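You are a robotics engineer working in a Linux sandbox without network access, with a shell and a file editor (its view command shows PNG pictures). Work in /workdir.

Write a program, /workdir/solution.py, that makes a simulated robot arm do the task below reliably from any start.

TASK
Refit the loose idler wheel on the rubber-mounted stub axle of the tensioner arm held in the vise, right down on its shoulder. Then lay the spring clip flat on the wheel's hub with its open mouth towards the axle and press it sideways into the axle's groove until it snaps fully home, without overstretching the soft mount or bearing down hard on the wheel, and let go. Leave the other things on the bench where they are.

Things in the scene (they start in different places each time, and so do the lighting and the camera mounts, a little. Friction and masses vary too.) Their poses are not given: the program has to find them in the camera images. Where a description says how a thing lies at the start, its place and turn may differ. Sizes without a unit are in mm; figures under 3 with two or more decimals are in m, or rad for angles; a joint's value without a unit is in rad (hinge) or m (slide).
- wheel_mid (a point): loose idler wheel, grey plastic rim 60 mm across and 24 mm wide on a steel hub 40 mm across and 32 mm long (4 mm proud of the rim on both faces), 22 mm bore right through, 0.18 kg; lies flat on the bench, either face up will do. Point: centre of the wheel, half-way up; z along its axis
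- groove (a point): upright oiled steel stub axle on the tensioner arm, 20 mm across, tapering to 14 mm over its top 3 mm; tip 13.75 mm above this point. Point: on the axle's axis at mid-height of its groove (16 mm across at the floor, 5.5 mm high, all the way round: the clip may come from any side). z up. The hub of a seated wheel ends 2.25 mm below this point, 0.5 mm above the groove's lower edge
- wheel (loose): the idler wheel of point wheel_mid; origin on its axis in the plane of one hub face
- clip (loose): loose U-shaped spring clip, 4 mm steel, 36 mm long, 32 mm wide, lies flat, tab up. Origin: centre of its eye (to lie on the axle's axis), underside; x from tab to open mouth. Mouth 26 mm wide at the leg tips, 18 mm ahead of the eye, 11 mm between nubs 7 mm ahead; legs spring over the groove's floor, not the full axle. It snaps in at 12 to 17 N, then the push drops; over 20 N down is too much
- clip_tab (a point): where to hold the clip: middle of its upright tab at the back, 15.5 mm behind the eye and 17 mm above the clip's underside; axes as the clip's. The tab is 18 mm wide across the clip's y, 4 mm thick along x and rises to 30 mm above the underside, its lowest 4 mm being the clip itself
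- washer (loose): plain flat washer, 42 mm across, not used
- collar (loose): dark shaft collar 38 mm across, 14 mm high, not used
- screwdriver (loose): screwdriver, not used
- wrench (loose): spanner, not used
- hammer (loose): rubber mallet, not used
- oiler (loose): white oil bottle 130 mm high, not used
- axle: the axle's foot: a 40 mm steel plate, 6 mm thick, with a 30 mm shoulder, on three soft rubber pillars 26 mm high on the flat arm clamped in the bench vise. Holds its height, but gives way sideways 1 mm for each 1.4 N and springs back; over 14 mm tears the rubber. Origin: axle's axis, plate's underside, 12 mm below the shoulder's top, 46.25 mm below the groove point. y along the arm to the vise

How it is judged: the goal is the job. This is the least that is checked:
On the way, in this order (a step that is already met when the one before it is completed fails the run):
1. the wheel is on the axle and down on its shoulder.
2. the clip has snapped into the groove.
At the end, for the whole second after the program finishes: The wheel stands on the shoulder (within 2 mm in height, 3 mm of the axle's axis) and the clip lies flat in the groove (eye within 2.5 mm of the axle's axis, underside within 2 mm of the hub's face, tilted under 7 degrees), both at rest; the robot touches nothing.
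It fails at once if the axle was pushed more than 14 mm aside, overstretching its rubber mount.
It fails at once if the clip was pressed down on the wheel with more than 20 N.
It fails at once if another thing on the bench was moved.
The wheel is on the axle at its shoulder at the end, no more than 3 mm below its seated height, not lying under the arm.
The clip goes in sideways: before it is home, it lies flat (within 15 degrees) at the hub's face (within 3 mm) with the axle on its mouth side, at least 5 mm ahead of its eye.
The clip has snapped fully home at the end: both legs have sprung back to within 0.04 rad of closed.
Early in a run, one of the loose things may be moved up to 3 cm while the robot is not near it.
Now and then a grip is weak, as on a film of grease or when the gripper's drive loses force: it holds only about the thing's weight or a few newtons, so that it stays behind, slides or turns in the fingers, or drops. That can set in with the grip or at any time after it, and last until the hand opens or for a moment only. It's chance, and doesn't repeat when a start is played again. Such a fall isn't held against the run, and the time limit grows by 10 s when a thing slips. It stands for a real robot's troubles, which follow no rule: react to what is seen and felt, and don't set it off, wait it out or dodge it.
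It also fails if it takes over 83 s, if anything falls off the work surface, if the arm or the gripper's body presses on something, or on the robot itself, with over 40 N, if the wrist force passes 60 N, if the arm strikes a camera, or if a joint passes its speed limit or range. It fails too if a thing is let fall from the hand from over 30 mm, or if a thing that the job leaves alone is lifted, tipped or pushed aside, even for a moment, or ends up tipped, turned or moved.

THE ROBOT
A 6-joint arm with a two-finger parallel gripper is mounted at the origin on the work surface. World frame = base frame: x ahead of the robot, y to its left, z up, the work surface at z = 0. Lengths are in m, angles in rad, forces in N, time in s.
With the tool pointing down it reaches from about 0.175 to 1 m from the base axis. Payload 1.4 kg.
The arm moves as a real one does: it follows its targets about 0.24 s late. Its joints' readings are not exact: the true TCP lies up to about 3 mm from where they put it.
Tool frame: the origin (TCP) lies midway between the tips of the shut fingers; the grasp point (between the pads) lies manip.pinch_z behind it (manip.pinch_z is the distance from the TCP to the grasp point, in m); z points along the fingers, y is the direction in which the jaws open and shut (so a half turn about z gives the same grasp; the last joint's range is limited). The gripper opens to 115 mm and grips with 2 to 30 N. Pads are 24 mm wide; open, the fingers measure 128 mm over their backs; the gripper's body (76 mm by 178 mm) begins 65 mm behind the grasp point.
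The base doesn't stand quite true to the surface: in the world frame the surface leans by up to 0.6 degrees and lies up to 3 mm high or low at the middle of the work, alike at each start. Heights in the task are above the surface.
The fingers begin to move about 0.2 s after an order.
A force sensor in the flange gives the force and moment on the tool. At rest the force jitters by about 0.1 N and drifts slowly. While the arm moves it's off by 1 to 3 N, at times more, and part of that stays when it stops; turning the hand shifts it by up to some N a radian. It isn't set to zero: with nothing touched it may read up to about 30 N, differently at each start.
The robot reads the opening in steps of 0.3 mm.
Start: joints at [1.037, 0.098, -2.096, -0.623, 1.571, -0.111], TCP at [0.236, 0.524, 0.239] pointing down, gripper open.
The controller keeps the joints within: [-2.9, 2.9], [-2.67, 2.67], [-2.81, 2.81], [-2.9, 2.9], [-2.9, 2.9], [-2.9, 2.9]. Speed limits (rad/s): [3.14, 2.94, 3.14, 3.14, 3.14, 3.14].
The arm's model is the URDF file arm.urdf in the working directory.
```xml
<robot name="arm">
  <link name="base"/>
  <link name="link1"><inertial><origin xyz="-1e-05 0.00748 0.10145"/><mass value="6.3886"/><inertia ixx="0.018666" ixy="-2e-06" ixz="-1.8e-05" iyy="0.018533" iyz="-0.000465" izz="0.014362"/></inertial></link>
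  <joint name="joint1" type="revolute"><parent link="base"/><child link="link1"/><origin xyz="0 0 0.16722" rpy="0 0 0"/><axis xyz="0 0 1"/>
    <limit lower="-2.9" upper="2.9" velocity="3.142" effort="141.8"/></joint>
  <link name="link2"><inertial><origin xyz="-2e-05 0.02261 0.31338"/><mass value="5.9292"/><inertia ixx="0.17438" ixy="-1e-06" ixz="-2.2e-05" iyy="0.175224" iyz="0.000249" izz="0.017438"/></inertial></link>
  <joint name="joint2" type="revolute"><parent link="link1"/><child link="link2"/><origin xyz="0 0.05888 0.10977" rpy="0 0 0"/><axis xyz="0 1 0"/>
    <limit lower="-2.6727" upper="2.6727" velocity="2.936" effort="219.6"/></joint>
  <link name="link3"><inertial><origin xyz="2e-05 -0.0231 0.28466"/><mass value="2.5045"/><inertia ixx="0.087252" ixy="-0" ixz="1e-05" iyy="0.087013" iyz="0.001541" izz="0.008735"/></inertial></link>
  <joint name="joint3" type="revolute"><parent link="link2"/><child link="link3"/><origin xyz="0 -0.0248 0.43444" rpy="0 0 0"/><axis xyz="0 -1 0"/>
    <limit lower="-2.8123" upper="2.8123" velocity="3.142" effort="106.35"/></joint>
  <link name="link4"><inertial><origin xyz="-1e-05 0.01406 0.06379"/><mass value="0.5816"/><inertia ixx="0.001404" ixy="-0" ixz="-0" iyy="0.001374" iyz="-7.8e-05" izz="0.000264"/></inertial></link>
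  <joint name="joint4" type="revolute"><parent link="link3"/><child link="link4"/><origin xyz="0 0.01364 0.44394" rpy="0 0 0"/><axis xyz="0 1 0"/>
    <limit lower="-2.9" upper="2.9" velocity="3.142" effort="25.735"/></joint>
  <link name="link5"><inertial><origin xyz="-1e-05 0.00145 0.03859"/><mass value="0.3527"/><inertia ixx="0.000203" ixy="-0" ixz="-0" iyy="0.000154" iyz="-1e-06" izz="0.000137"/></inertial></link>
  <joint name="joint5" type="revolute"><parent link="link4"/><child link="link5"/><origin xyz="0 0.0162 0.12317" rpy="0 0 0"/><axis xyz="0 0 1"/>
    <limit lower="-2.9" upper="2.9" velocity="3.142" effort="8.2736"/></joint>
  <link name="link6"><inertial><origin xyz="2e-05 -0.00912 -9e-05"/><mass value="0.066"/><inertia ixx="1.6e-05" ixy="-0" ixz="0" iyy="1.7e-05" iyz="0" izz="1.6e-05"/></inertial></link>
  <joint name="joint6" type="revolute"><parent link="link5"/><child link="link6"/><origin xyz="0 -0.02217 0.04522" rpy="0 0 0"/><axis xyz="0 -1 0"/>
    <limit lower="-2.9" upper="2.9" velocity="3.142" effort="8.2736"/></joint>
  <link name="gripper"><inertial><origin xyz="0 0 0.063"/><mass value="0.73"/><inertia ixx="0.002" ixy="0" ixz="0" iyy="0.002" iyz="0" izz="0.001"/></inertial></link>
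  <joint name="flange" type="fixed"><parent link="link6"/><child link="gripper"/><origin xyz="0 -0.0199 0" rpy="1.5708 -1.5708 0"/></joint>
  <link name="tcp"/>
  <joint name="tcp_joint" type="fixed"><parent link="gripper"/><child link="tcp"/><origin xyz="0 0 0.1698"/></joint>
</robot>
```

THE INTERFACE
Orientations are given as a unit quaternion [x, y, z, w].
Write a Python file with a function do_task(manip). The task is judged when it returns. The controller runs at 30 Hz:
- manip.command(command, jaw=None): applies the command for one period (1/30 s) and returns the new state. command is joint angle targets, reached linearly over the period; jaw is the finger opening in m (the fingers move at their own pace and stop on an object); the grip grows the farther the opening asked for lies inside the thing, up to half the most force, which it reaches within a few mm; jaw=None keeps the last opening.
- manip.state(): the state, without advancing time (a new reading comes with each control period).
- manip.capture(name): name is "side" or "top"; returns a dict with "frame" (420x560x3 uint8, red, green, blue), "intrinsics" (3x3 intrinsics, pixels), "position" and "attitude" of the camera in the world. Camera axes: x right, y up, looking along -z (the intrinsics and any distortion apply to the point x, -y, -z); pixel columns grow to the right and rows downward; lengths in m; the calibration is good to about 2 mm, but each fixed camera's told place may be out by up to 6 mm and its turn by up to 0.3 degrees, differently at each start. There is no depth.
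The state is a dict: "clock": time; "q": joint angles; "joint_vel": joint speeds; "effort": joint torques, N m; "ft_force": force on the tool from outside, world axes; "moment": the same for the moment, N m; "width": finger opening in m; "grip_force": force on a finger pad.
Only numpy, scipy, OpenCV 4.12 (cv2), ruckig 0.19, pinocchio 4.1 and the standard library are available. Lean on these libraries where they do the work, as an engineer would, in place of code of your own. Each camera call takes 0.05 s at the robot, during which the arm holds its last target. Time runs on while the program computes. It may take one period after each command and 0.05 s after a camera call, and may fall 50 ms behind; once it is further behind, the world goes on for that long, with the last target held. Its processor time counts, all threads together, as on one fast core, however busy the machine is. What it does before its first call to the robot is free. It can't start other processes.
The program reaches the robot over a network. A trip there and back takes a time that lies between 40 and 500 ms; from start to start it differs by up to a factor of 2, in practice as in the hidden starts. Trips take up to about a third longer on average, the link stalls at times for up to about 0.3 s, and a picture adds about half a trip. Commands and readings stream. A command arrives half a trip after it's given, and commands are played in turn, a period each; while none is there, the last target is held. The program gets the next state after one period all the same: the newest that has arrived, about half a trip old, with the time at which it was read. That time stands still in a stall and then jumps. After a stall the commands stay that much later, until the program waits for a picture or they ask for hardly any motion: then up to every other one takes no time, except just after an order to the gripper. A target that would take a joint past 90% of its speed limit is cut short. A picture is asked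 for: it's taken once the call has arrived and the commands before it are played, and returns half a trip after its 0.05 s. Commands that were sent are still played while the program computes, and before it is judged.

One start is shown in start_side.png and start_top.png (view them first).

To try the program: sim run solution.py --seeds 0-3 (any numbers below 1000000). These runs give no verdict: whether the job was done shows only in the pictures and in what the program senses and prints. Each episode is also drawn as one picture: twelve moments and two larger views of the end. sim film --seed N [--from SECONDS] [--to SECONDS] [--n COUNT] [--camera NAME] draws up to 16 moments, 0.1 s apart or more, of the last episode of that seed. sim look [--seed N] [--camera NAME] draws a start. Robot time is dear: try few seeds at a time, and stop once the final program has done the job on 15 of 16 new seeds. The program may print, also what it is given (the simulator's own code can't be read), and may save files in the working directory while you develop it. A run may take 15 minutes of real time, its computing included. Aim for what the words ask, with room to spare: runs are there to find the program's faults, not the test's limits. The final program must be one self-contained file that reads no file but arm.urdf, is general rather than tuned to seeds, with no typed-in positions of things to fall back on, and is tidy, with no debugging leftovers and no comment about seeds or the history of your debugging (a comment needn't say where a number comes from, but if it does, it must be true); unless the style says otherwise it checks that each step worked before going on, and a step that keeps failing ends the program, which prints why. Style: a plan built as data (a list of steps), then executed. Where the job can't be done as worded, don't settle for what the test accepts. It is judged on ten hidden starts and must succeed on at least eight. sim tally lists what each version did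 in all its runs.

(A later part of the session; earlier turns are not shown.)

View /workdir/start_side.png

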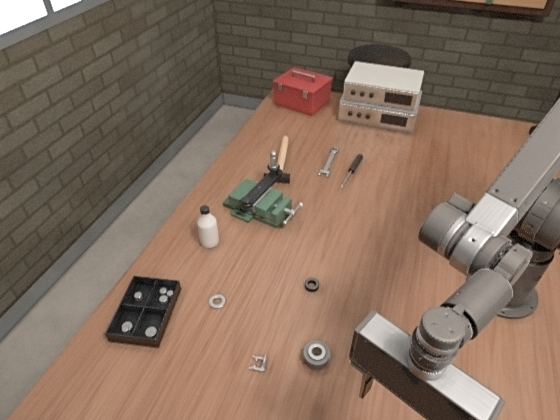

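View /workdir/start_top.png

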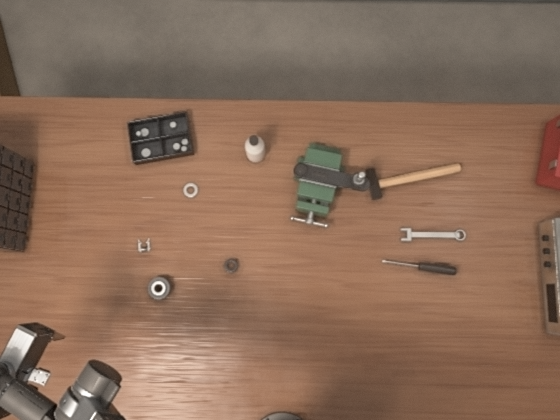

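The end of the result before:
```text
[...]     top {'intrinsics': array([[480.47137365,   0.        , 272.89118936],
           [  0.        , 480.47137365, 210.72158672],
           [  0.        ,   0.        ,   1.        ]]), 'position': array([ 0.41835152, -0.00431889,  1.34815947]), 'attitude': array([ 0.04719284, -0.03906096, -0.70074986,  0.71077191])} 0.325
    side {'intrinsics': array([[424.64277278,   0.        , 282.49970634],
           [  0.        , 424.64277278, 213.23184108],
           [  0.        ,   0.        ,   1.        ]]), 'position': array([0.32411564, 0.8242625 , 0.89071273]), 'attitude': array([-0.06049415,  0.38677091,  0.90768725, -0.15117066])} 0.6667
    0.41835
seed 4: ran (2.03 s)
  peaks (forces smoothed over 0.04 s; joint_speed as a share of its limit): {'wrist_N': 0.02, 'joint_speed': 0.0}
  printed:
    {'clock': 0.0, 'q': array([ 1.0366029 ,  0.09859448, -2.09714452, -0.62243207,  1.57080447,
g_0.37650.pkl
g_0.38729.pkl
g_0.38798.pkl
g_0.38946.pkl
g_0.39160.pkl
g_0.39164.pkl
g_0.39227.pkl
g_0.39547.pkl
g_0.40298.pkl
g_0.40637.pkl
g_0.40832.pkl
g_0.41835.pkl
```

```bash
cd /workdir; i=0; for k in $(grep -E '^    0\.[0-9]{5}$' grab.log); do mv data/g_$k.pkl data/s$i.pkl; i=$((i+1)); done; grep ran grab.log
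cat > v.py <<'E'
import pickle,cv2,numpy as np
from scipy.spatial.transform import Rotation as R
def load(i): return pickle.load(open(f'data/s{i}.pkl','rb'))
def mean(d,n): return np.mean([c['frame'] for c in d[n]],0).astype(np.float32)
def save(f,im): cv2.imwrite(f,np.clip(im,0,255).astype(np.uint8)[...,::-1])
def grid(ims,n): return np.vstack([np.hstack(ims[i:i+n]) for i in range(0,len(ims),n)])
E
python3 -c "
from v import *
save('a.png',grid([mean(load(i),'top')[70:350,60:520] for i in range(12)],3))
save('b.png',grid([mean(load(i),'side')[110:410,60:480] for i in range(12)],3))
d=load(0); print(np.std(d['top'][0]['frame'].astype(float)-d['top'][1]['frame']))
"
```

View /workdir/a.png

View /workdir/b.png

```text
seed 0: ran (2.18 s)
seed 1: ran (1.97 s)
seed 2: ran (2.07 s)
seed 3: ran (1.98 s)
seed 4: ran (2.03 s)
seed 5: ran (2.01 s)
seed 6: ran (1.97 s)
seed 7: ran (2.07 s)
seed 8: ran (2.13 s)
seed 9: ran (2.02 s)
seed 10: ran (1.97 s)
seed 11: ran (2.13 s)
2.185026092702262
```

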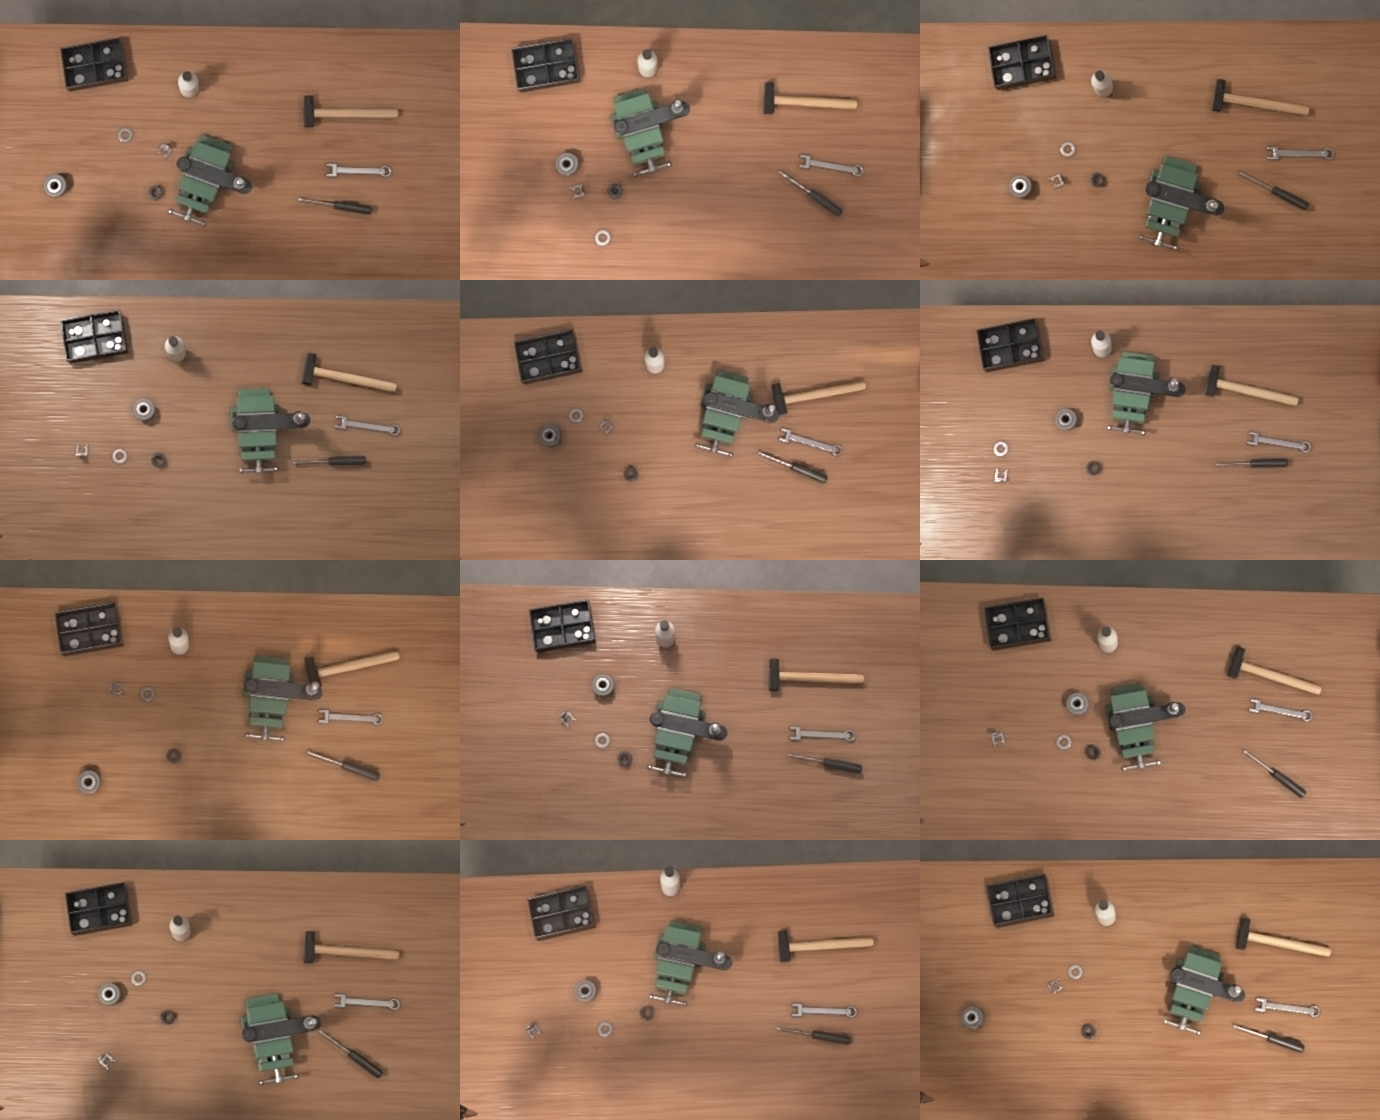

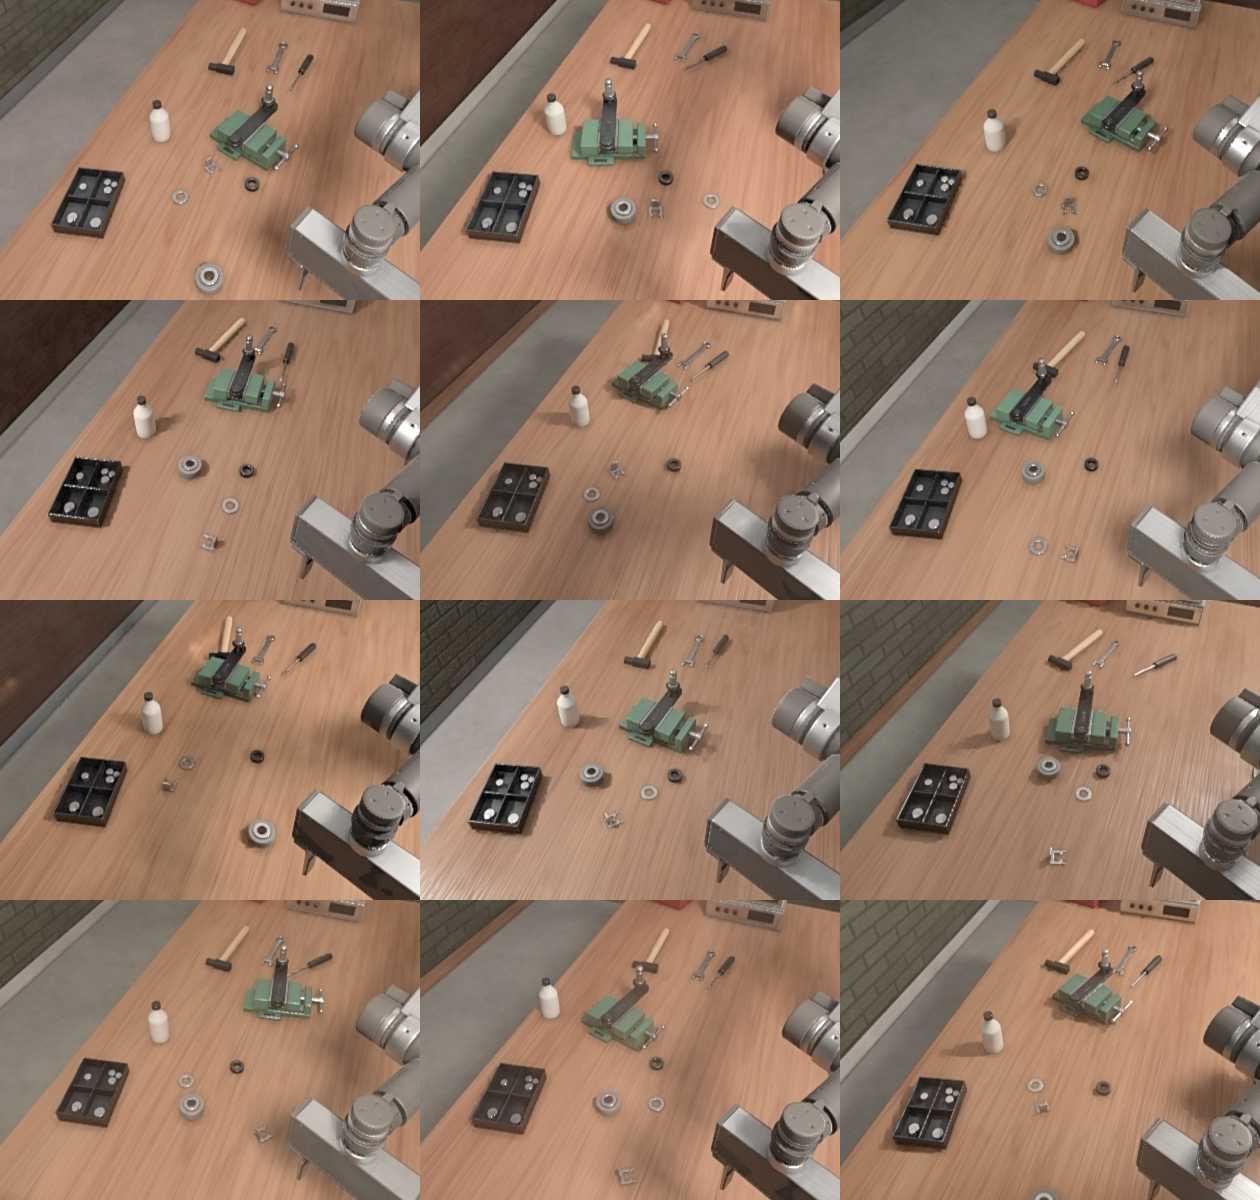

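```bash
cd /workdir; python3 -c "
from v import *
ct=[(165,149),(117,191),(138,180),(82,171),(146,146),(81,195),(116,128),(107,159),(77,178),(106,220),(73,190),(135,146)]
cs=[(212,166),(235,208),(229,206),(209,242),(196,169),(230,253),(168,185),(192,219),(217,256),(263,233),(206,276),(202,207)]
at=[(241,183),(219,106),(293,205),(300,138),(310,131),(255,104),(313,127),(256,170),(256,148),(311,182),(260,118),(316,151)]
as_=[(269,97),(188,92),(299,84),(249,48),(245,48),(201,72),(239,42),(252,84),(248,84),(282,58),(220,78),(265,62)]
def crop(im,x,y,r,k): return cv2.resize(im[y-r:y+r,x-r:x+r],None,fx=k,fy=k,interpolation=cv2.INTER_CUBIC)
A=[];B=[]
for i in range(12):
    d=load(i);t=mean(d,'top');s=mean(d,'side')
    A+=[crop(t,ct[i][0]+60,ct[i][1]+70,15,8),crop(s,cs[i][0]+60,cs[i][1]+110,15,8)]
    B+=[crop(t,at[i][0]+60,at[i][1]+70,20,6),crop(s,as_[i][0]+60,as_[i][1]+110,20,6)]
save('a.png',grid(A,6));save('b.png',grid(B,6))
"
```

View /workdir/a.png

View /workdir/b.png

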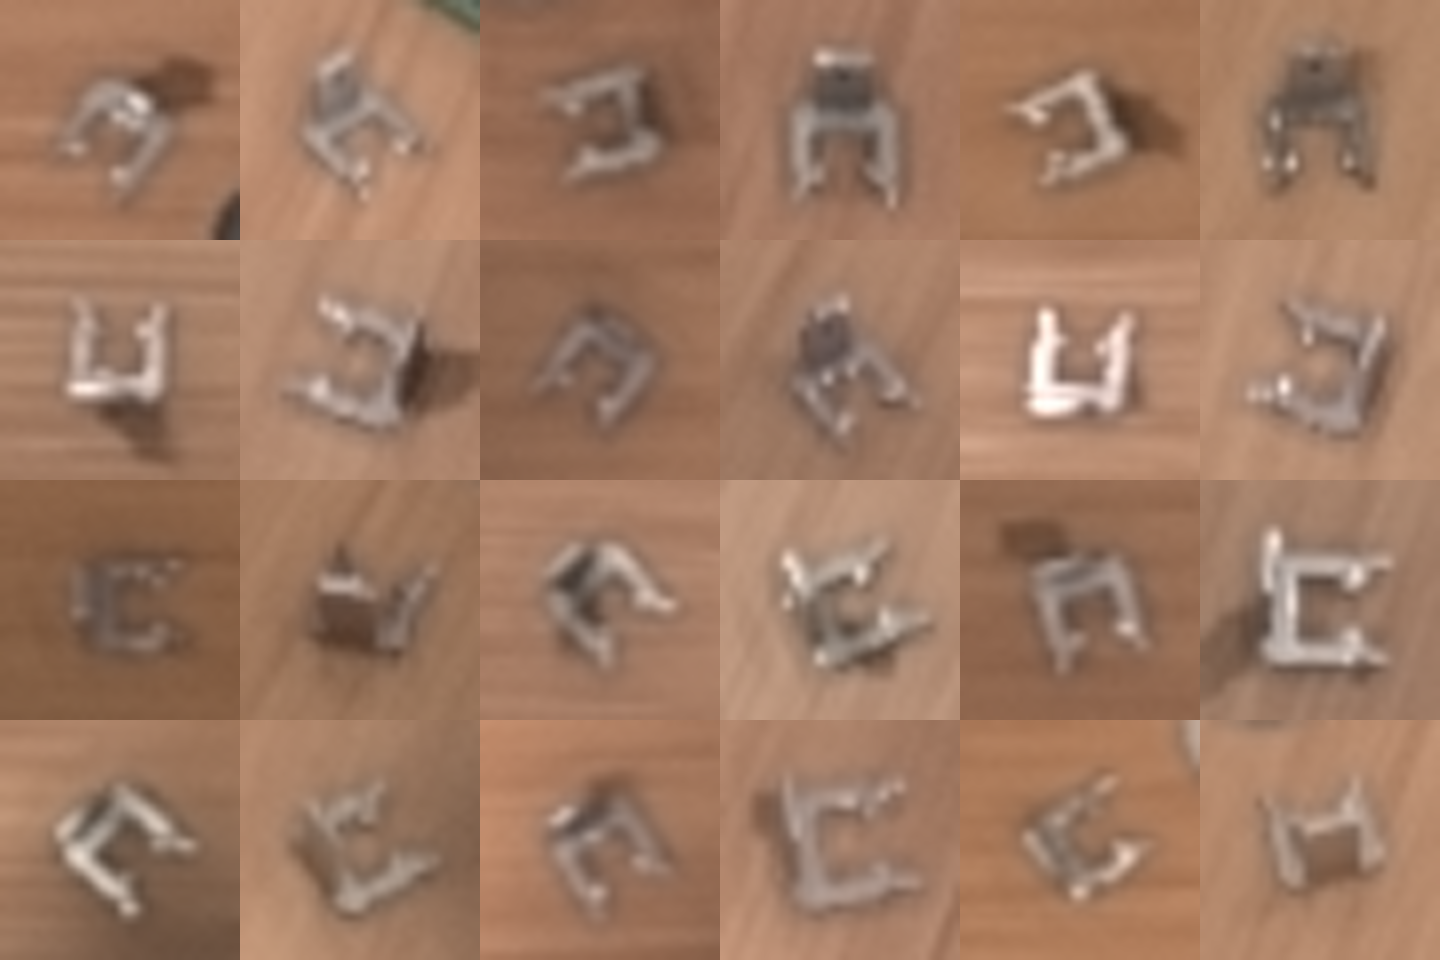

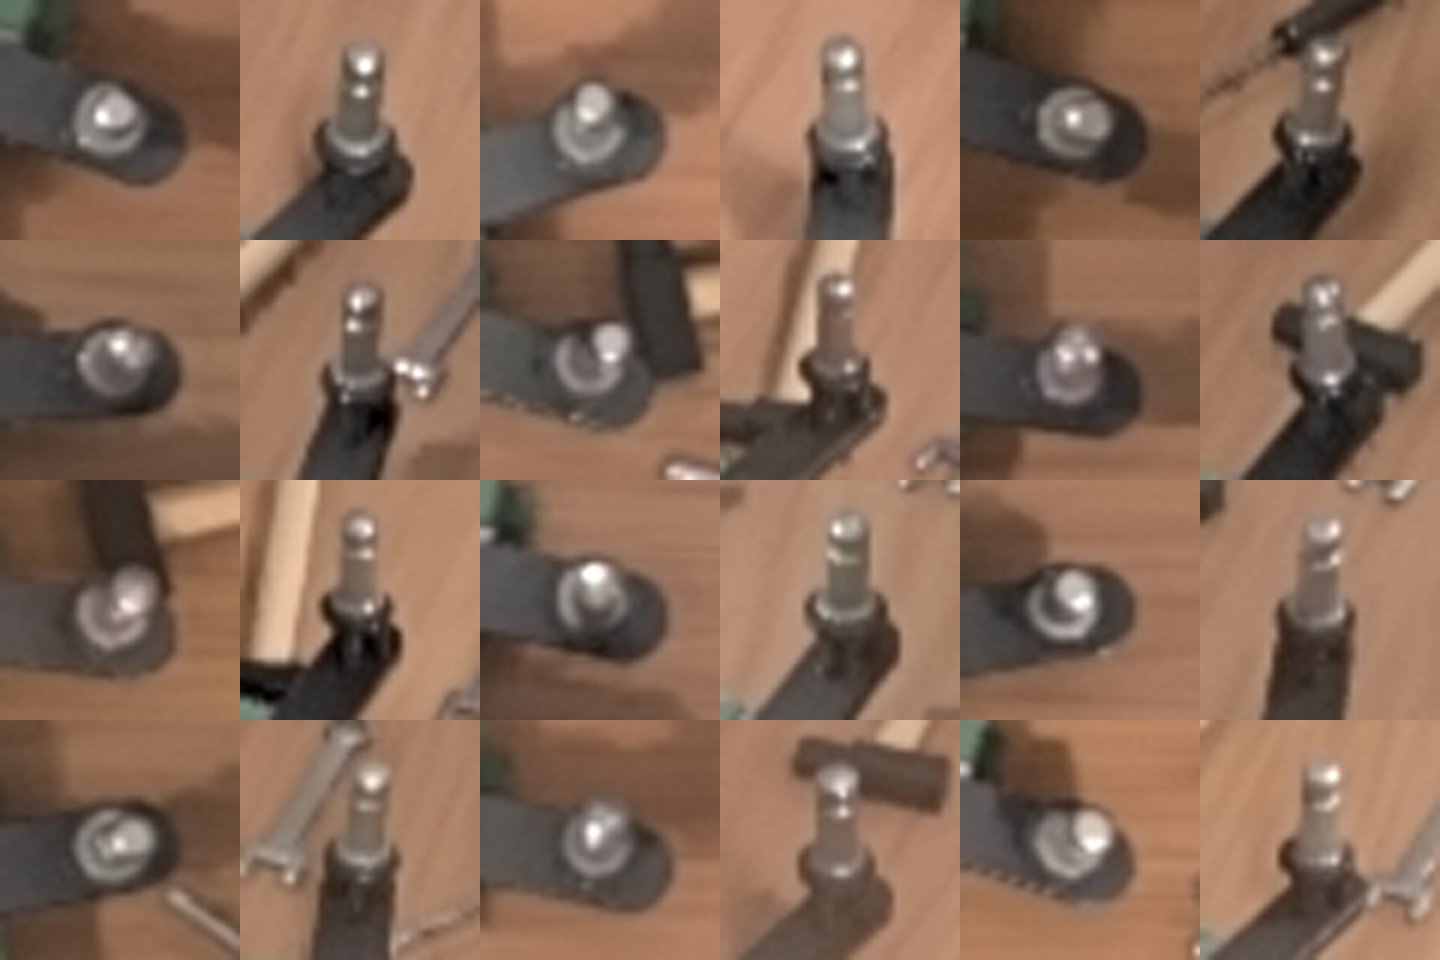

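```bash
cd /workdir; cat >> v.py <<'E'
ct=[(165,149),(117,191),(138,180),(82,171),(146,146),(81,195),(116,128),(107,159),(77,178),(106,220),(73,190),(135,146)]
cs=[(212,166),(235,208),(229,206),(209,242),(196,169),(230,253),(168,185),(192,219),(217,256),(263,233),(206,276),(202,207)]
at=[(241,183),(219,106),(293,205),(300,138),(310,131),(255,104),(313,127),(256,170),(256,148),(311,182),(260,118),(316,151)]
as_=[(269,97),(188,92),(299,84),(249,48),(245,48),(201,72),(239,42),(252,84),(248,84),(282,58),(220,78),(265,62)]
def crop(im,x,y,r,k): return cv2.resize(cv2.getRectSubPix(im,(2*r,2*r),(int(x)-.5,int(y)-.5)) if im.ndim==2 or im.dtype==np.uint8 else np.dstack([cv2.getRectSubPix(np.ascontiguousarray(im[...,c]),(2*r,2*r),(int(x)-.5,int(y)-.5)) for c in range(3)]),None,fx=k,fy=k,interpolation=cv2.INTER_CUBIC)
def ray(c,uv):
    d=np.linalg.solve(c['intrinsics'],[*uv,1])*[1,-1,-1]; d=R.from_quat(c['attitude']).apply(d); return c['position'],d/np.linalg.norm(d)
def tri(d,a,b):
    p,u=ray(d['top'][0],a);q,w=ray(d['side'][0],b)
    t=np.linalg.lstsq(np.c_[u,-w],q-p,rcond=None)[0]; return (p+u*t[0]+q+w*t[1])/2, np.linalg.norm(p+u*t[0]-q-w*t[1])
E
python3 -c "
from v import *
A=[]
def sat(t): 
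    s=(t[...,0]-t[...,2])/(t.sum(2)+10); return np.dstack([255-s*1000]*3)
tt=[(117,108),(113,100),(130,115),(128,105),(132,102),(118,105),(133,108),(115,100),(115,110),(130,120),(123,102),(130,110)]
ts=[(122,56),(124,52),(124,52),(122,58),(116,48),(123,52),(118,45),(128,45),(122,48),(133,55),(117,55),(125,52)]
for i in range(12):
    d=load(i);t=mean(d,'top');s=mean(d,'side')
    A+=[crop(sat(t),ct[i][0]+60,ct[i][1]+70,15,8),crop(sat(s),cs[i][0]+60,cs[i][1]+110,15,8)]
    print(i,*tri(d,np.array(at[i])+[40,50]+np.array(tt[i])/6-.5,np.array(as_[i])+[40,90]+np.array(ts[i])/6-.5), tri(d,np.array(ct[i])+[60,70],np.array(cs[i])+[60,110])[0])
save('a.png',grid(A,6))
d=load(0);e=load(8)
save('b.png',grid([crop(mean(d,'top'),255,245,60,6),crop(mean(d,'side'),305,250,60,6),crop(mean(e,'top'),255,235,60,6),crop(mean(e,'side'),300,245,60,6)],2))
"
```

View /workdir/a.png

View /workdir/b.png

```text
0 [ 0.48419436 -0.05138927  0.14103177] 0.0023897919247140064 [ 0.57936524  0.15174312 -0.0027394 ]
1 [0.6805436  0.00070094 0.15600053] 0.0015666422454839173 [0.4675553  0.26275682 0.02256239]
2 [ 0.42483178 -0.15496369  0.13950178] 0.0018321396100883251 [0.49205599 0.25242431 0.00193357]
3 [ 0.58447546 -0.21087157  0.14430443] 0.0020045367220057077 [ 0.49640874  0.38129175 -0.00404599]
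4 [ 0.62936134 -0.24236049  0.14226917] 0.003387848253936301 [0.61483175 0.19644011 0.00802457]
5 [ 0.6820276  -0.09853737  0.14429521] 0.0022087381064617383 [0.4503821  0.37565845 0.00221812]
6 [ 0.64279493 -0.24364229  0.14718025] 0.000755218767602754 [0.65574993 0.27818035 0.00256963]
7 [ 0.52716522 -0.0706256   0.14177777] 0.0015873307546420427 [ 5.56268125e-01  3.32080690e-01 -3.27840573e-04]
8 [ 0.57049173 -0.08580095  0.15316418] 0.001365925557308579 [0.48831671 0.3939363  0.01323862]
9 [ 0.50204398 -0.21782005  0.13560857] 0.0026790056243799747 [ 0.39608342  0.32316121 -0.00303794]
10 [ 0.65238658 -0.07702289  0.14757355] 0.008925707452481444 [0.48462591 0.44434886 0.00112259]
11 [ 0.5453695  -0.22539917  0.14776008] 0.013588185988005173 [0.57262439 0.25990948 0.00371445]
```

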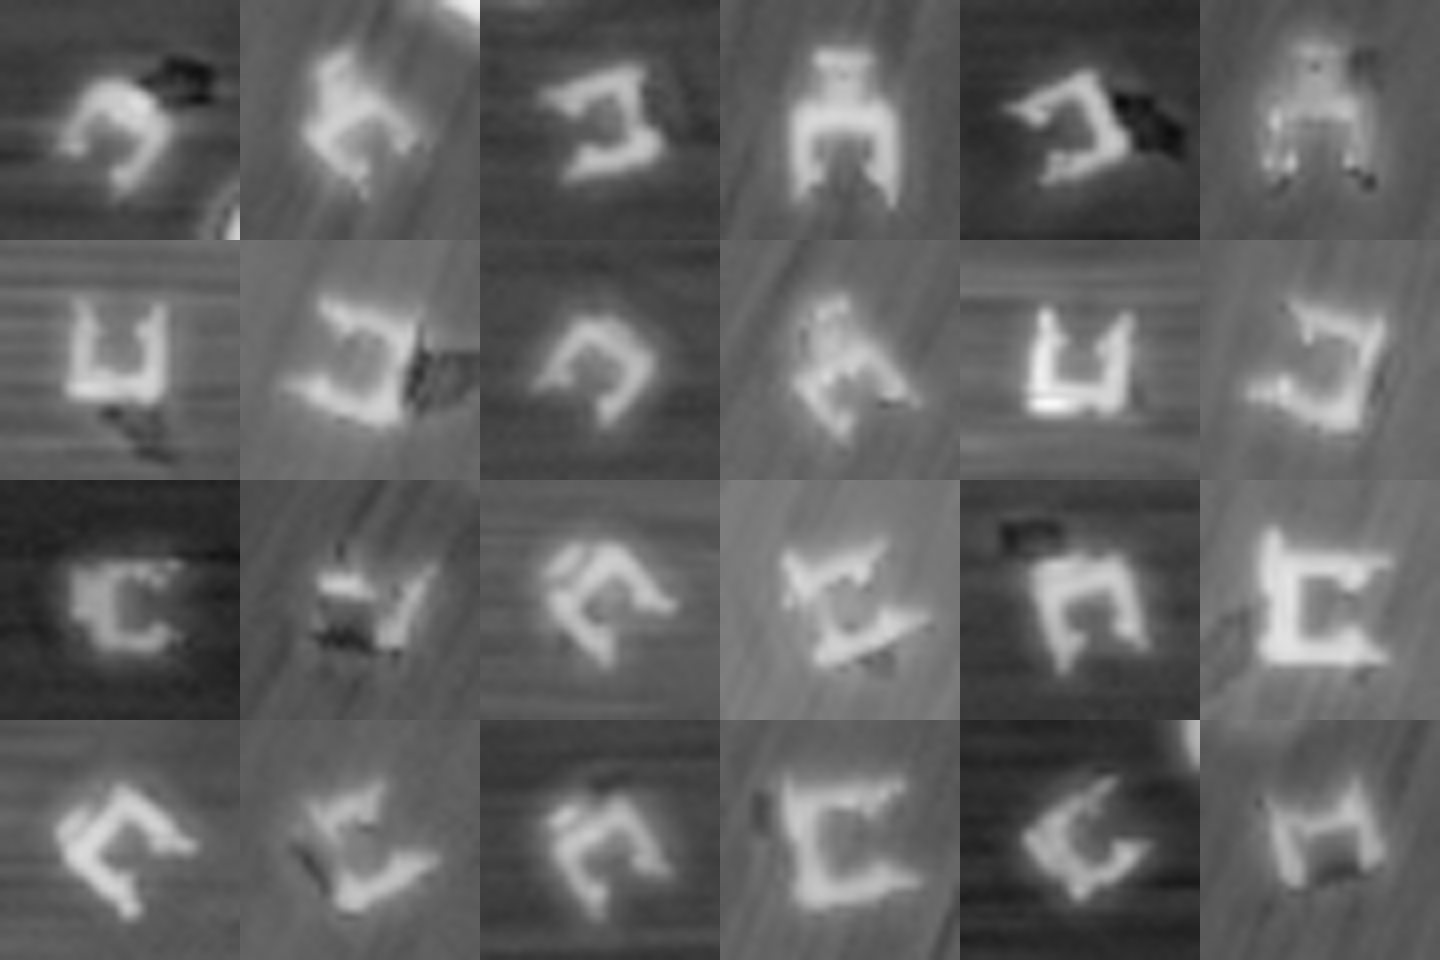

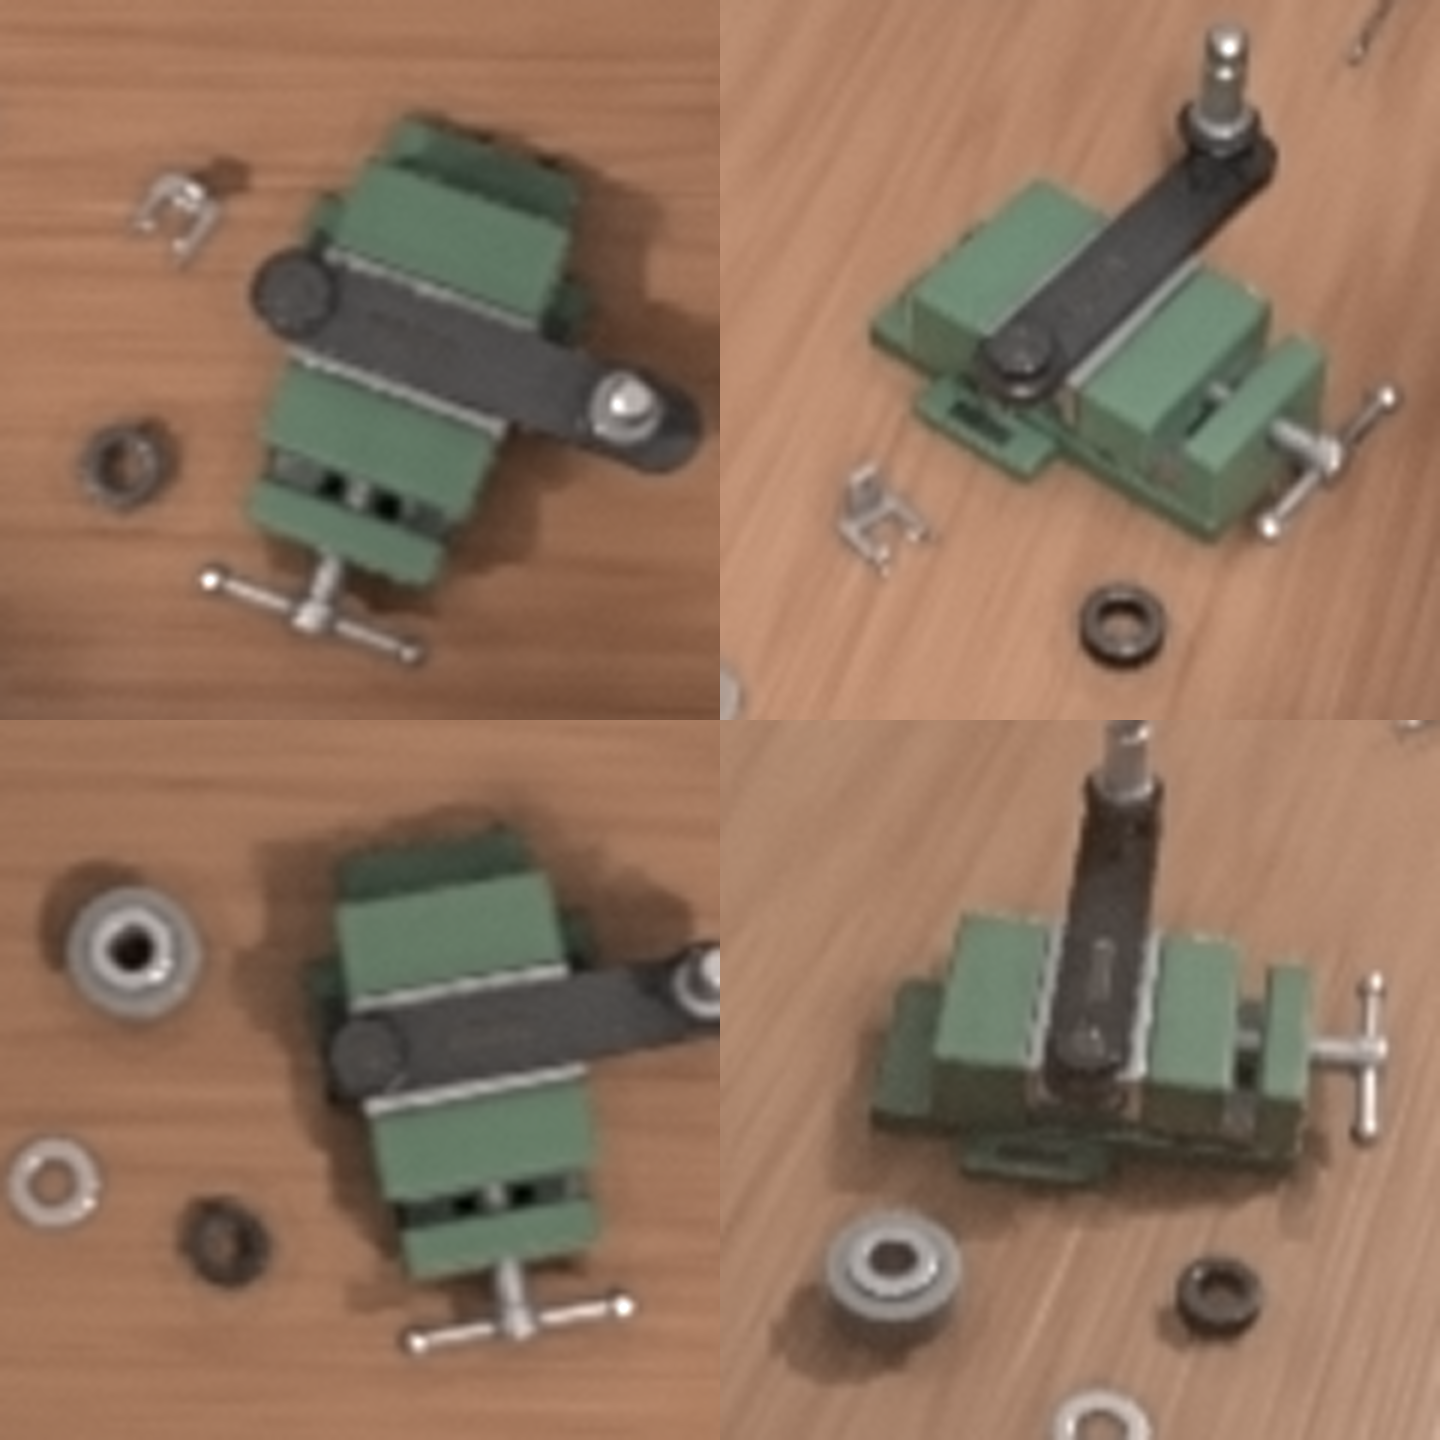

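```bash
cd /workdir; cat > p0_head.py <<'E'
import cv2
import numpy as np
import pinocchio as pin
import ruckig
from scipy.ndimage import map_coordinates
from scipy.optimize import least_squares
from scipy.spatial.transform import Rotation
from scipy.special import expit

cv2.setNumThreads(1)

MM = 1e-3
DT = 1 / 30
UP = np.array([0.0, 0.0, 1.0])
CAMERAS = ("top", "side")


class StepFailed(Exception):
    """A step did not have the effect it should have."""


def heading(yaw):
    return np.array([np.cos(yaw), np.sin(yaw), 0.0])

E
cat > p1_vision.py <<'E'

# ---------------------------------------------------------------- vision

BENCH = (0.15, 0.90, -0.55, 0.65)       # searched area: x from, x to, y from, y to
CELL = 2 * MM                           # cell size of the bench maps
EDGE = 0.8 * MM                         # softness of an edge in the pictures


class View:
    """A picture with its camera's pose; `error` (shift, turn) corrects the told pose."""

    def __init__(self, shots):
        self.rgb = np.mean([s["frame"] for s in shots], axis=0, dtype=np.float32)
        self.K = np.asarray(shots[0]["intrinsics"])
        self.told_position = np.asarray(shots[0]["position"])
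        self.told_axes = Rotation.from_quat(shots[0]["attitude"]).as_matrix() * [1, -1, -1]
        self.correct(np.zeros(6))
        red, green, blue = cv2.split(self.rgb)
        total = red + green + blue + 10
        self.light = total / 775
        self.grey = 1 - 4 * (red - blue) / total    # high on steel, low on wood, lit or shaded
        self.green = (green - red) / total > 0.03

    def correct(self, error):
        self.position = self.told_position + error[:3]
        self.axes = cv2.Rodrigues(error[3:])[0] @ self.told_axes
        return self

    def project(self, points):
        seen = (np.asarray(points) - self.position) @ self.axes @ self.K.T
        return seen[..., :2] / seen[..., 2:]

    def lift(self, pixels, z):
        """The points at height z that are seen at the pixels."""
        back = self.axes @ np.linalg.inv(self.K)
        rays = np.asarray(pixels) @ back[:, :2].T + back[:, 2]
        return self.position + rays * (z - self.position[2]) / rays[..., 2:]

    def plan(self, image, z, area=BENCH):
        """The image as a map of the plane at height z: rows along x, columns along y."""
        x0, x1, y0, y1 = area
        cells = np.column_stack([[0, CELL, 0], [CELL, 0, 0], [x0, y0, z] - self.position])
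        size = (round((y1 - y0) / CELL) + 1, round((x1 - x0) / CELL) + 1)
        return cv2.warpPerspective(image, self.K @ self.axes.T @ cells, size,
                                   flags=cv2.INTER_LINEAR | cv2.WARP_INVERSE_MAP,
                                   borderMode=cv2.BORDER_REPLICATE)


def around(point, reach):
    return (point[0] - reach, point[0] + reach, point[1] - reach, point[1] + reach)


# A shape maps sight lines to the cover of its surfaces, the farthest surface first.
# sight(z) gives where the lines cross the height z, in the shape's own frame.

def disc(sight, radius, z):
    return expit((radius - np.linalg.norm(sight(z), axis=-1)) / EDGE)


def cylinder(sight, radius, z0, z1):
    start, step = sight(z0), sight(z1) - sight(z0)
    share = np.clip(-(start * step).sum(-1) / ((step * step).sum(-1) + 1e-12), 0, 1)
    return expit((radius - np.linalg.norm(start + share[..., None] * step, axis=-1)) / EDGE)


def wheel_shape(sight):
    """Origin: lower hub face."""
    return [cylinder(sight, 30 * MM, 4 * MM, 28 * MM), disc(sight, 30 * MM, 28 * MM),
            disc(sight, 20 * MM, 32 * MM), disc(sight, 11 * MM, 32 * MM)]


def axle_shape(sight):
    """Origin: tip."""
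    return [cylinder(sight, 20 * MM, -86 * MM, -54 * MM), cylinder(sight, 15 * MM, -54 * MM, -48 * MM),
            cylinder(sight, 10 * MM, -48 * MM, -3 * MM), disc(sight, 8 * MM, -1 * MM)]


def clip_outline():
    """Soft-edged mask of the clip's flat part: 4 cells a mm, the eye at cell 160."""
    half = np.array([(-17.5, 16), (18, 16), (18, 13), (7, 5.5), (4, 9.5), (-8.5, 9.5)])
    corners = np.vstack([half, half[::-1] * [1, -1]])
    mask = np.zeros((321, 321), np.float32)
    cv2.fillPoly(mask, [np.round(corners[:, ::-1] * 4 + 160).astype(np.int32)], 1.0)
    return cv2.GaussianBlur(mask, (0, 0), 6)


CLIP_MASK = clip_outline()


def clip_shape(sight):
    """Origin: eye, underside."""
    def tab(z):
        outside = np.abs(sight(z) - [-15.5 * MM, 0]) - [2 * MM, 9 * MM]
        return expit(-outside.max(-1) / EDGE)

    cells = np.moveaxis(sight(3.5 * MM), -1, 0) * 4 / MM + 160
    return [map_coordinates(CLIP_MASK, cells, order=1),
            np.max([tab(z) for z in np.linspace(5 * MM, 29 * MM, 7)], axis=0), tab(30 * MM)]


def visible(covers):
    """How much each surface shows once the nearer ones hide it; the background comes first."""
    shown, free = [], 1.0
    for cover in covers[::-1]:
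        shown.append(cover * free)
        free = free * (1 - cover)
    return np.stack([free] + shown[::-1], axis=-1)


def sight_lines(low, slope, xy, yaw):
    turn = np.array([[np.cos(yaw), -np.sin(yaw)], [np.sin(yaw), np.cos(yaw)]])
    low, slope = (low - xy) @ turn, slope @ turn
    return lambda z: low + slope * z


def fit_shape(view, shape, origin, yaw=None, light=0.0):
    """Shift (and turn, if yaw is given) a shape until it best explains the picture.

    Each surface takes whichever colour fits. Returns origin, yaw and the share explained."""
    u, v = np.round(view.project(origin)).astype(int)
    rows, columns = np.mgrid[v - 36:v + 37, u - 36:u + 37]
    pixels = np.dstack([columns, rows])
    low = view.lift(pixels, origin[2])[..., :2]
    slope = view.lift(pixels, origin[2] + 1)[..., :2] - low
    body = np.max(shape(sight_lines(low, slope, origin[:2], yaw or 0.0)), axis=0) > 0.5
    used = cv2.dilate(body.astype(np.uint8), cv2.getStructuringElement(cv2.MORPH_ELLIPSE, (9, 9))) > 0
    used &= (rows >= 0) & (columns >= 0) & (rows < view.grey.shape[0]) & (columns < view.grey.shape[1])
    if not used[body].all():
        return np.array(origin), yaw, 0.0
    low, slope, at = low[used], slope[used], (rows[used], columns[used])
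    seen = np.column_stack([view.grey[at], light * view.light[at]])

    def misfit(step):
        turn = 0.0 if yaw is None else yaw + step[2] / 20
        shown = visible(shape(sight_lines(low, slope, origin[:2] + step[:2] * MM, turn)))
        return (shown @ np.linalg.lstsq(shown, seen, rcond=1e-3)[0] - seen).ravel()

    size = 2 if yaw is None else 3
    best = least_squares(lambda x: misfit(x - 100), np.full(size, 100.0), diff_step=1e-3,
                         ftol=1e-3, x_scale=1.0, bounds=(94, 106), max_nfev=10)
    step = best.x - 100
    explained = 1 - 2 * best.cost / ((seen - seen.mean(0)) ** 2).sum()
    return origin + np.append(step[:2] * MM, 0), None if yaw is None else yaw + step[2] / 20, explained


def match_shape(view, image, shape, shades, z, area, reach, yaws=(0.0,), count=1, level=0.0):
    """Best template matches (score, origin, yaw) of a shape standing at height z in the area.

    The match is made in the plane `level` above the shape's origin."""
    x0, x1, y0, y1 = area
    plan = view.plan(image, z + level, (x0 - reach, x1 + reach, y0 - reach, y1 + reach))
    to_camera = view.position - [(x0 + x1) / 2, (y0 + y1) / 2, z]
    slope = to_camera[:2] / to_camera[2]
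    n = round(reach / CELL)
    low = np.dstack(np.mgrid[-n:n + 1, -n:n + 1]) * CELL - slope * level
    scores = np.array([cv2.matchTemplate(
        plan, (visible(shape(sight_lines(low, slope, 0.0, yaw))) @ shades).astype(np.float32),
        cv2.TM_CCOEFF_NORMED) for yaw in yaws])
    best, found = scores.max(0), []
    for _ in range(count):
        _, score, _, (column, row) = cv2.minMaxLoc(best)
        found.append((score, np.array([x0 + row * CELL, y0 + column * CELL, z]),
                      yaws[scores[:, row, column].argmax()]))
        cv2.circle(best, (column, row), n, -1.0, -1)
    return found

E
cat > t1.py <<'E'
from v import *
import time
exec(open('p0_head.py').read()+open('p1_vision.py').read())
Y=np.arange(24)*np.pi/12
acc=[];W=[]
for i in range(12):
    d=load(i);T=View(d['top']);S=View(d['side'])
    t=time.process_time()
    c=match_shape(T,T.grey,clip_shape,[0,1,.8,1],0,BENCH,28*MM,Y,4)
    t1=time.process_time()
    out=[]
    for k,(s,o,y) in enumerate(c):
        o,y,e=fit_shape(T,clip_shape,o,y)
        s2,o2,y2=match_shape(S,S.grey,clip_shape,[0,1,.3,1],0,around(o,.03),36*MM,[y])[0]
        o2,y2,e2=fit_shape(S,clip_shape,o2,y2)
        out.append('%.2f %.2f|%.2f %.2f'%(s,e,s2,e2))
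        if k==0:
            out.append(str((np.round((o2-o)[:2]/MM,1).tolist(),round(float(np.degrees(y2-y)),1))))
            g=np.dstack(np.mgrid[-160:161,-160:161])*MM/4
            P=o+g[...,:1]*heading(y)+g[...,1:]*heading(y+np.pi/2)+UP*.0035
            uv=T.project(P).astype(np.float32); acc.append(cv2.remap(T.grey,uv[...,0],uv[...,1],cv2.INTER_CUBIC))
    print(i,'clip',out,'%.2f %.2f'%(t1-t,time.process_time()-t1))
    out=[]
    for k,(s,o,y) in enumerate(match_shape(T,T.grey,wheel_shape,[0,.7,1,1,.3],0,BENCH,42*MM,count=3,level=.028)):
        o,y,e=fit_shape(T,wheel_shape,o,light=.5)
        s2,o2,y2=match_shape(S,S.grey,wheel_shape,[0,.7,1,1,.3],0,around(o,.03),46*MM,level=.028)[0]
        o2,y2,e2=fit_shape(S,wheel_shape,o2,light=.5)
        out.append('%.2f %.2f|%.2f %.2f'%(s,e,s2,e2))
        if k==0:
            out.append(str(np.round((o2-o)[:2]/MM,1)))
            W+=[crop(T.grey,*T.project(o),20,5),crop(S.grey,*S.project(o2+UP*.02),20,5)]
    print('   wheel',out)
m=np.mean(acc,0);m=(m-m.min())/np.ptp(m)*255
im=np.dstack([m]*3); im[np.abs(CLIP_MASK-.5)<.04]=[255,0,0]
save('a.png',cv2.resize(im,None,fx=2,fy=2)); save('b.png',np.dstack([grid(W,6)*255]*3))
E
OMP_NUM_THREADS=1 python3 t1.py
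```

View /workdir/a.png

View /workdir/b.png

```text
0 clip ['0.84 0.75|0.78 0.75', '([-4.7, 5.8], 0.6)', '0.76 0.57|0.56 0.27', '0.75 0.56|0.74 0.58', '0.67 0.49|0.63 0.44'] 0.20 0.18
   wheel ['0.91 0.80|0.96 0.94', '[-5.3  2.2]', '0.85 0.81|0.76 0.47', '0.71 0.96|0.61 0.94']
1 clip ['0.86 0.83|0.87 0.85', '([2.1, -6.6], 1.0)', '0.76 0.56|0.69 0.53', '0.75 0.56|0.57 0.31', '0.68 0.49|0.68 0.45'] 0.16 0.22
   wheel ['0.95 0.92|0.94 0.90', '[ 1.2 -5.2]', '0.81 0.76|0.58 0.37', '0.67 0.96|0.51 0.79']
2 clip ['0.86 0.82|0.79 0.66', '([2.7, 0.9], 0.3)', '0.75 0.56|0.74 0.56', '0.75 0.53|0.47 0.19', '0.67 0.47|0.69 0.47'] 0.14 0.18
   wheel ['0.86 0.77|0.94 0.90', '[1.5 2.8]', '0.84 0.78|0.70 0.47', '0.66 0.95|0.60 0.92']
3 clip ['0.90 0.85|0.84 0.68', '([4.0, 5.0], -0.0)', '0.76 0.54|0.70 0.54', '0.74 0.54|0.45 0.17', '0.67 0.48|0.32 0.13'] 0.14 0.16
   wheel ['0.93 0.86|0.92 0.87', '[2.7 6.8]', '0.85 0.76|0.70 0.46', '0.67 0.95|0.61 0.95']
4 clip ['0.85 0.77|0.82 0.78', '([-0.3, 2.4], -0.2)', '0.76 0.58|0.71 0.56', '0.72 0.50|0.60 0.36', '0.66 0.44|0.67 0.43'] 0.15 0.18
   wheel ['0.93 0.90|0.84 0.92', '[-0.7  3.1]', '0.83 0.79|0.63 0.44', '0.69 0.96|0.49 0.28']
5 clip ['0.90 0.87|0.90 0.77', '([0.3, -0.0], -0.2)', '0.76 0.58|0.75 0.53', '0.74 0.52|0.42 0.16', '0.68 0.48|0.64 0.46'] 0.15 0.17
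   wheel ['0.93 0.86|0.94 0.90', '[1.1 3.5]', '0.83 0.78|0.68 0.43', '0.67 0.94|0.60 0.94']
6 clip ['0.81 0.76|0.73 0.61', '([2.2, 4.9], -1.4)', '0.76 0.58|0.72 0.56', '0.67 0.46|0.58 0.38', '0.62 0.36|0.40 0.15'] 0.15 0.18
   wheel ['0.95 0.91|0.90 0.88', '[1.1 7.3]', '0.81 0.79|0.63 0.43', '0.70 0.68|0.07 0.15']
7 clip ['0.85 0.83|0.89 0.82', '([3.0, 5.0], 1.5)', '0.75 0.56|0.57 0.31', '0.75 0.55|0.72 0.51', '0.68 0.48|0.71 0.49'] 0.15 0.18
   wheel ['0.93 0.87|0.88 0.89', '[2.1 7.4]', '0.83 0.70|0.68 0.53', '0.67 0.96|0.58 0.95']
8 clip ['0.87 0.84|0.93 0.88', '([-1.9, -4.6], -0.2)', '0.75 0.55|0.70 0.52', '0.70 0.49|0.57 0.35', '0.69 0.47|0.70 0.48'] 0.15 0.20
   wheel ['0.95 0.91|0.89 0.91', '[-2.2 -2.1]', '0.83 0.75|0.51 0.41', '0.70 0.96|0.61 0.95']
9 clip ['0.87 0.87|0.87 0.78', '([-5.8, 6.8], -1.4)', '0.75 0.55|0.64 0.52', '0.73 0.51|0.51 0.24', '0.68 0.47|0.63 0.45'] 0.14 0.17
   wheel ['0.93 0.86|0.89 0.92', '[-9.1  9.4]', '0.85 0.79|0.81 0.57', '0.70 0.96|0.53 0.37']
10 clip ['0.84 0.80|0.91 0.85', '([5.2, 3.4], 0.2)', '0.75 0.56|0.72 0.52', '0.69 0.44|0.55 0.26', '0.67 0.49|0.65 0.49'] 0.15 0.19
   wheel ['0.95 0.93|0.93 0.90', '[4.6 6.6]', '0.71 0.96|0.62 0.94', '0.69 0.72|0.45 0.60']
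11 clip ['0.85 0.80|0.82 0.73', '([14.4, 1.0], -0.2)', '0.74 0.55|0.72 0.53', '0.72 0.47|0.52 0.28', '0.71 0.50|0.57 0.36'] 0.14 0.19
   wheel ['0.94 0.90|0.77 0.00', '[12.  2.]', '0.83 0.78|0.65 0.48', '0.67 0.96|0.56 0.68']
```

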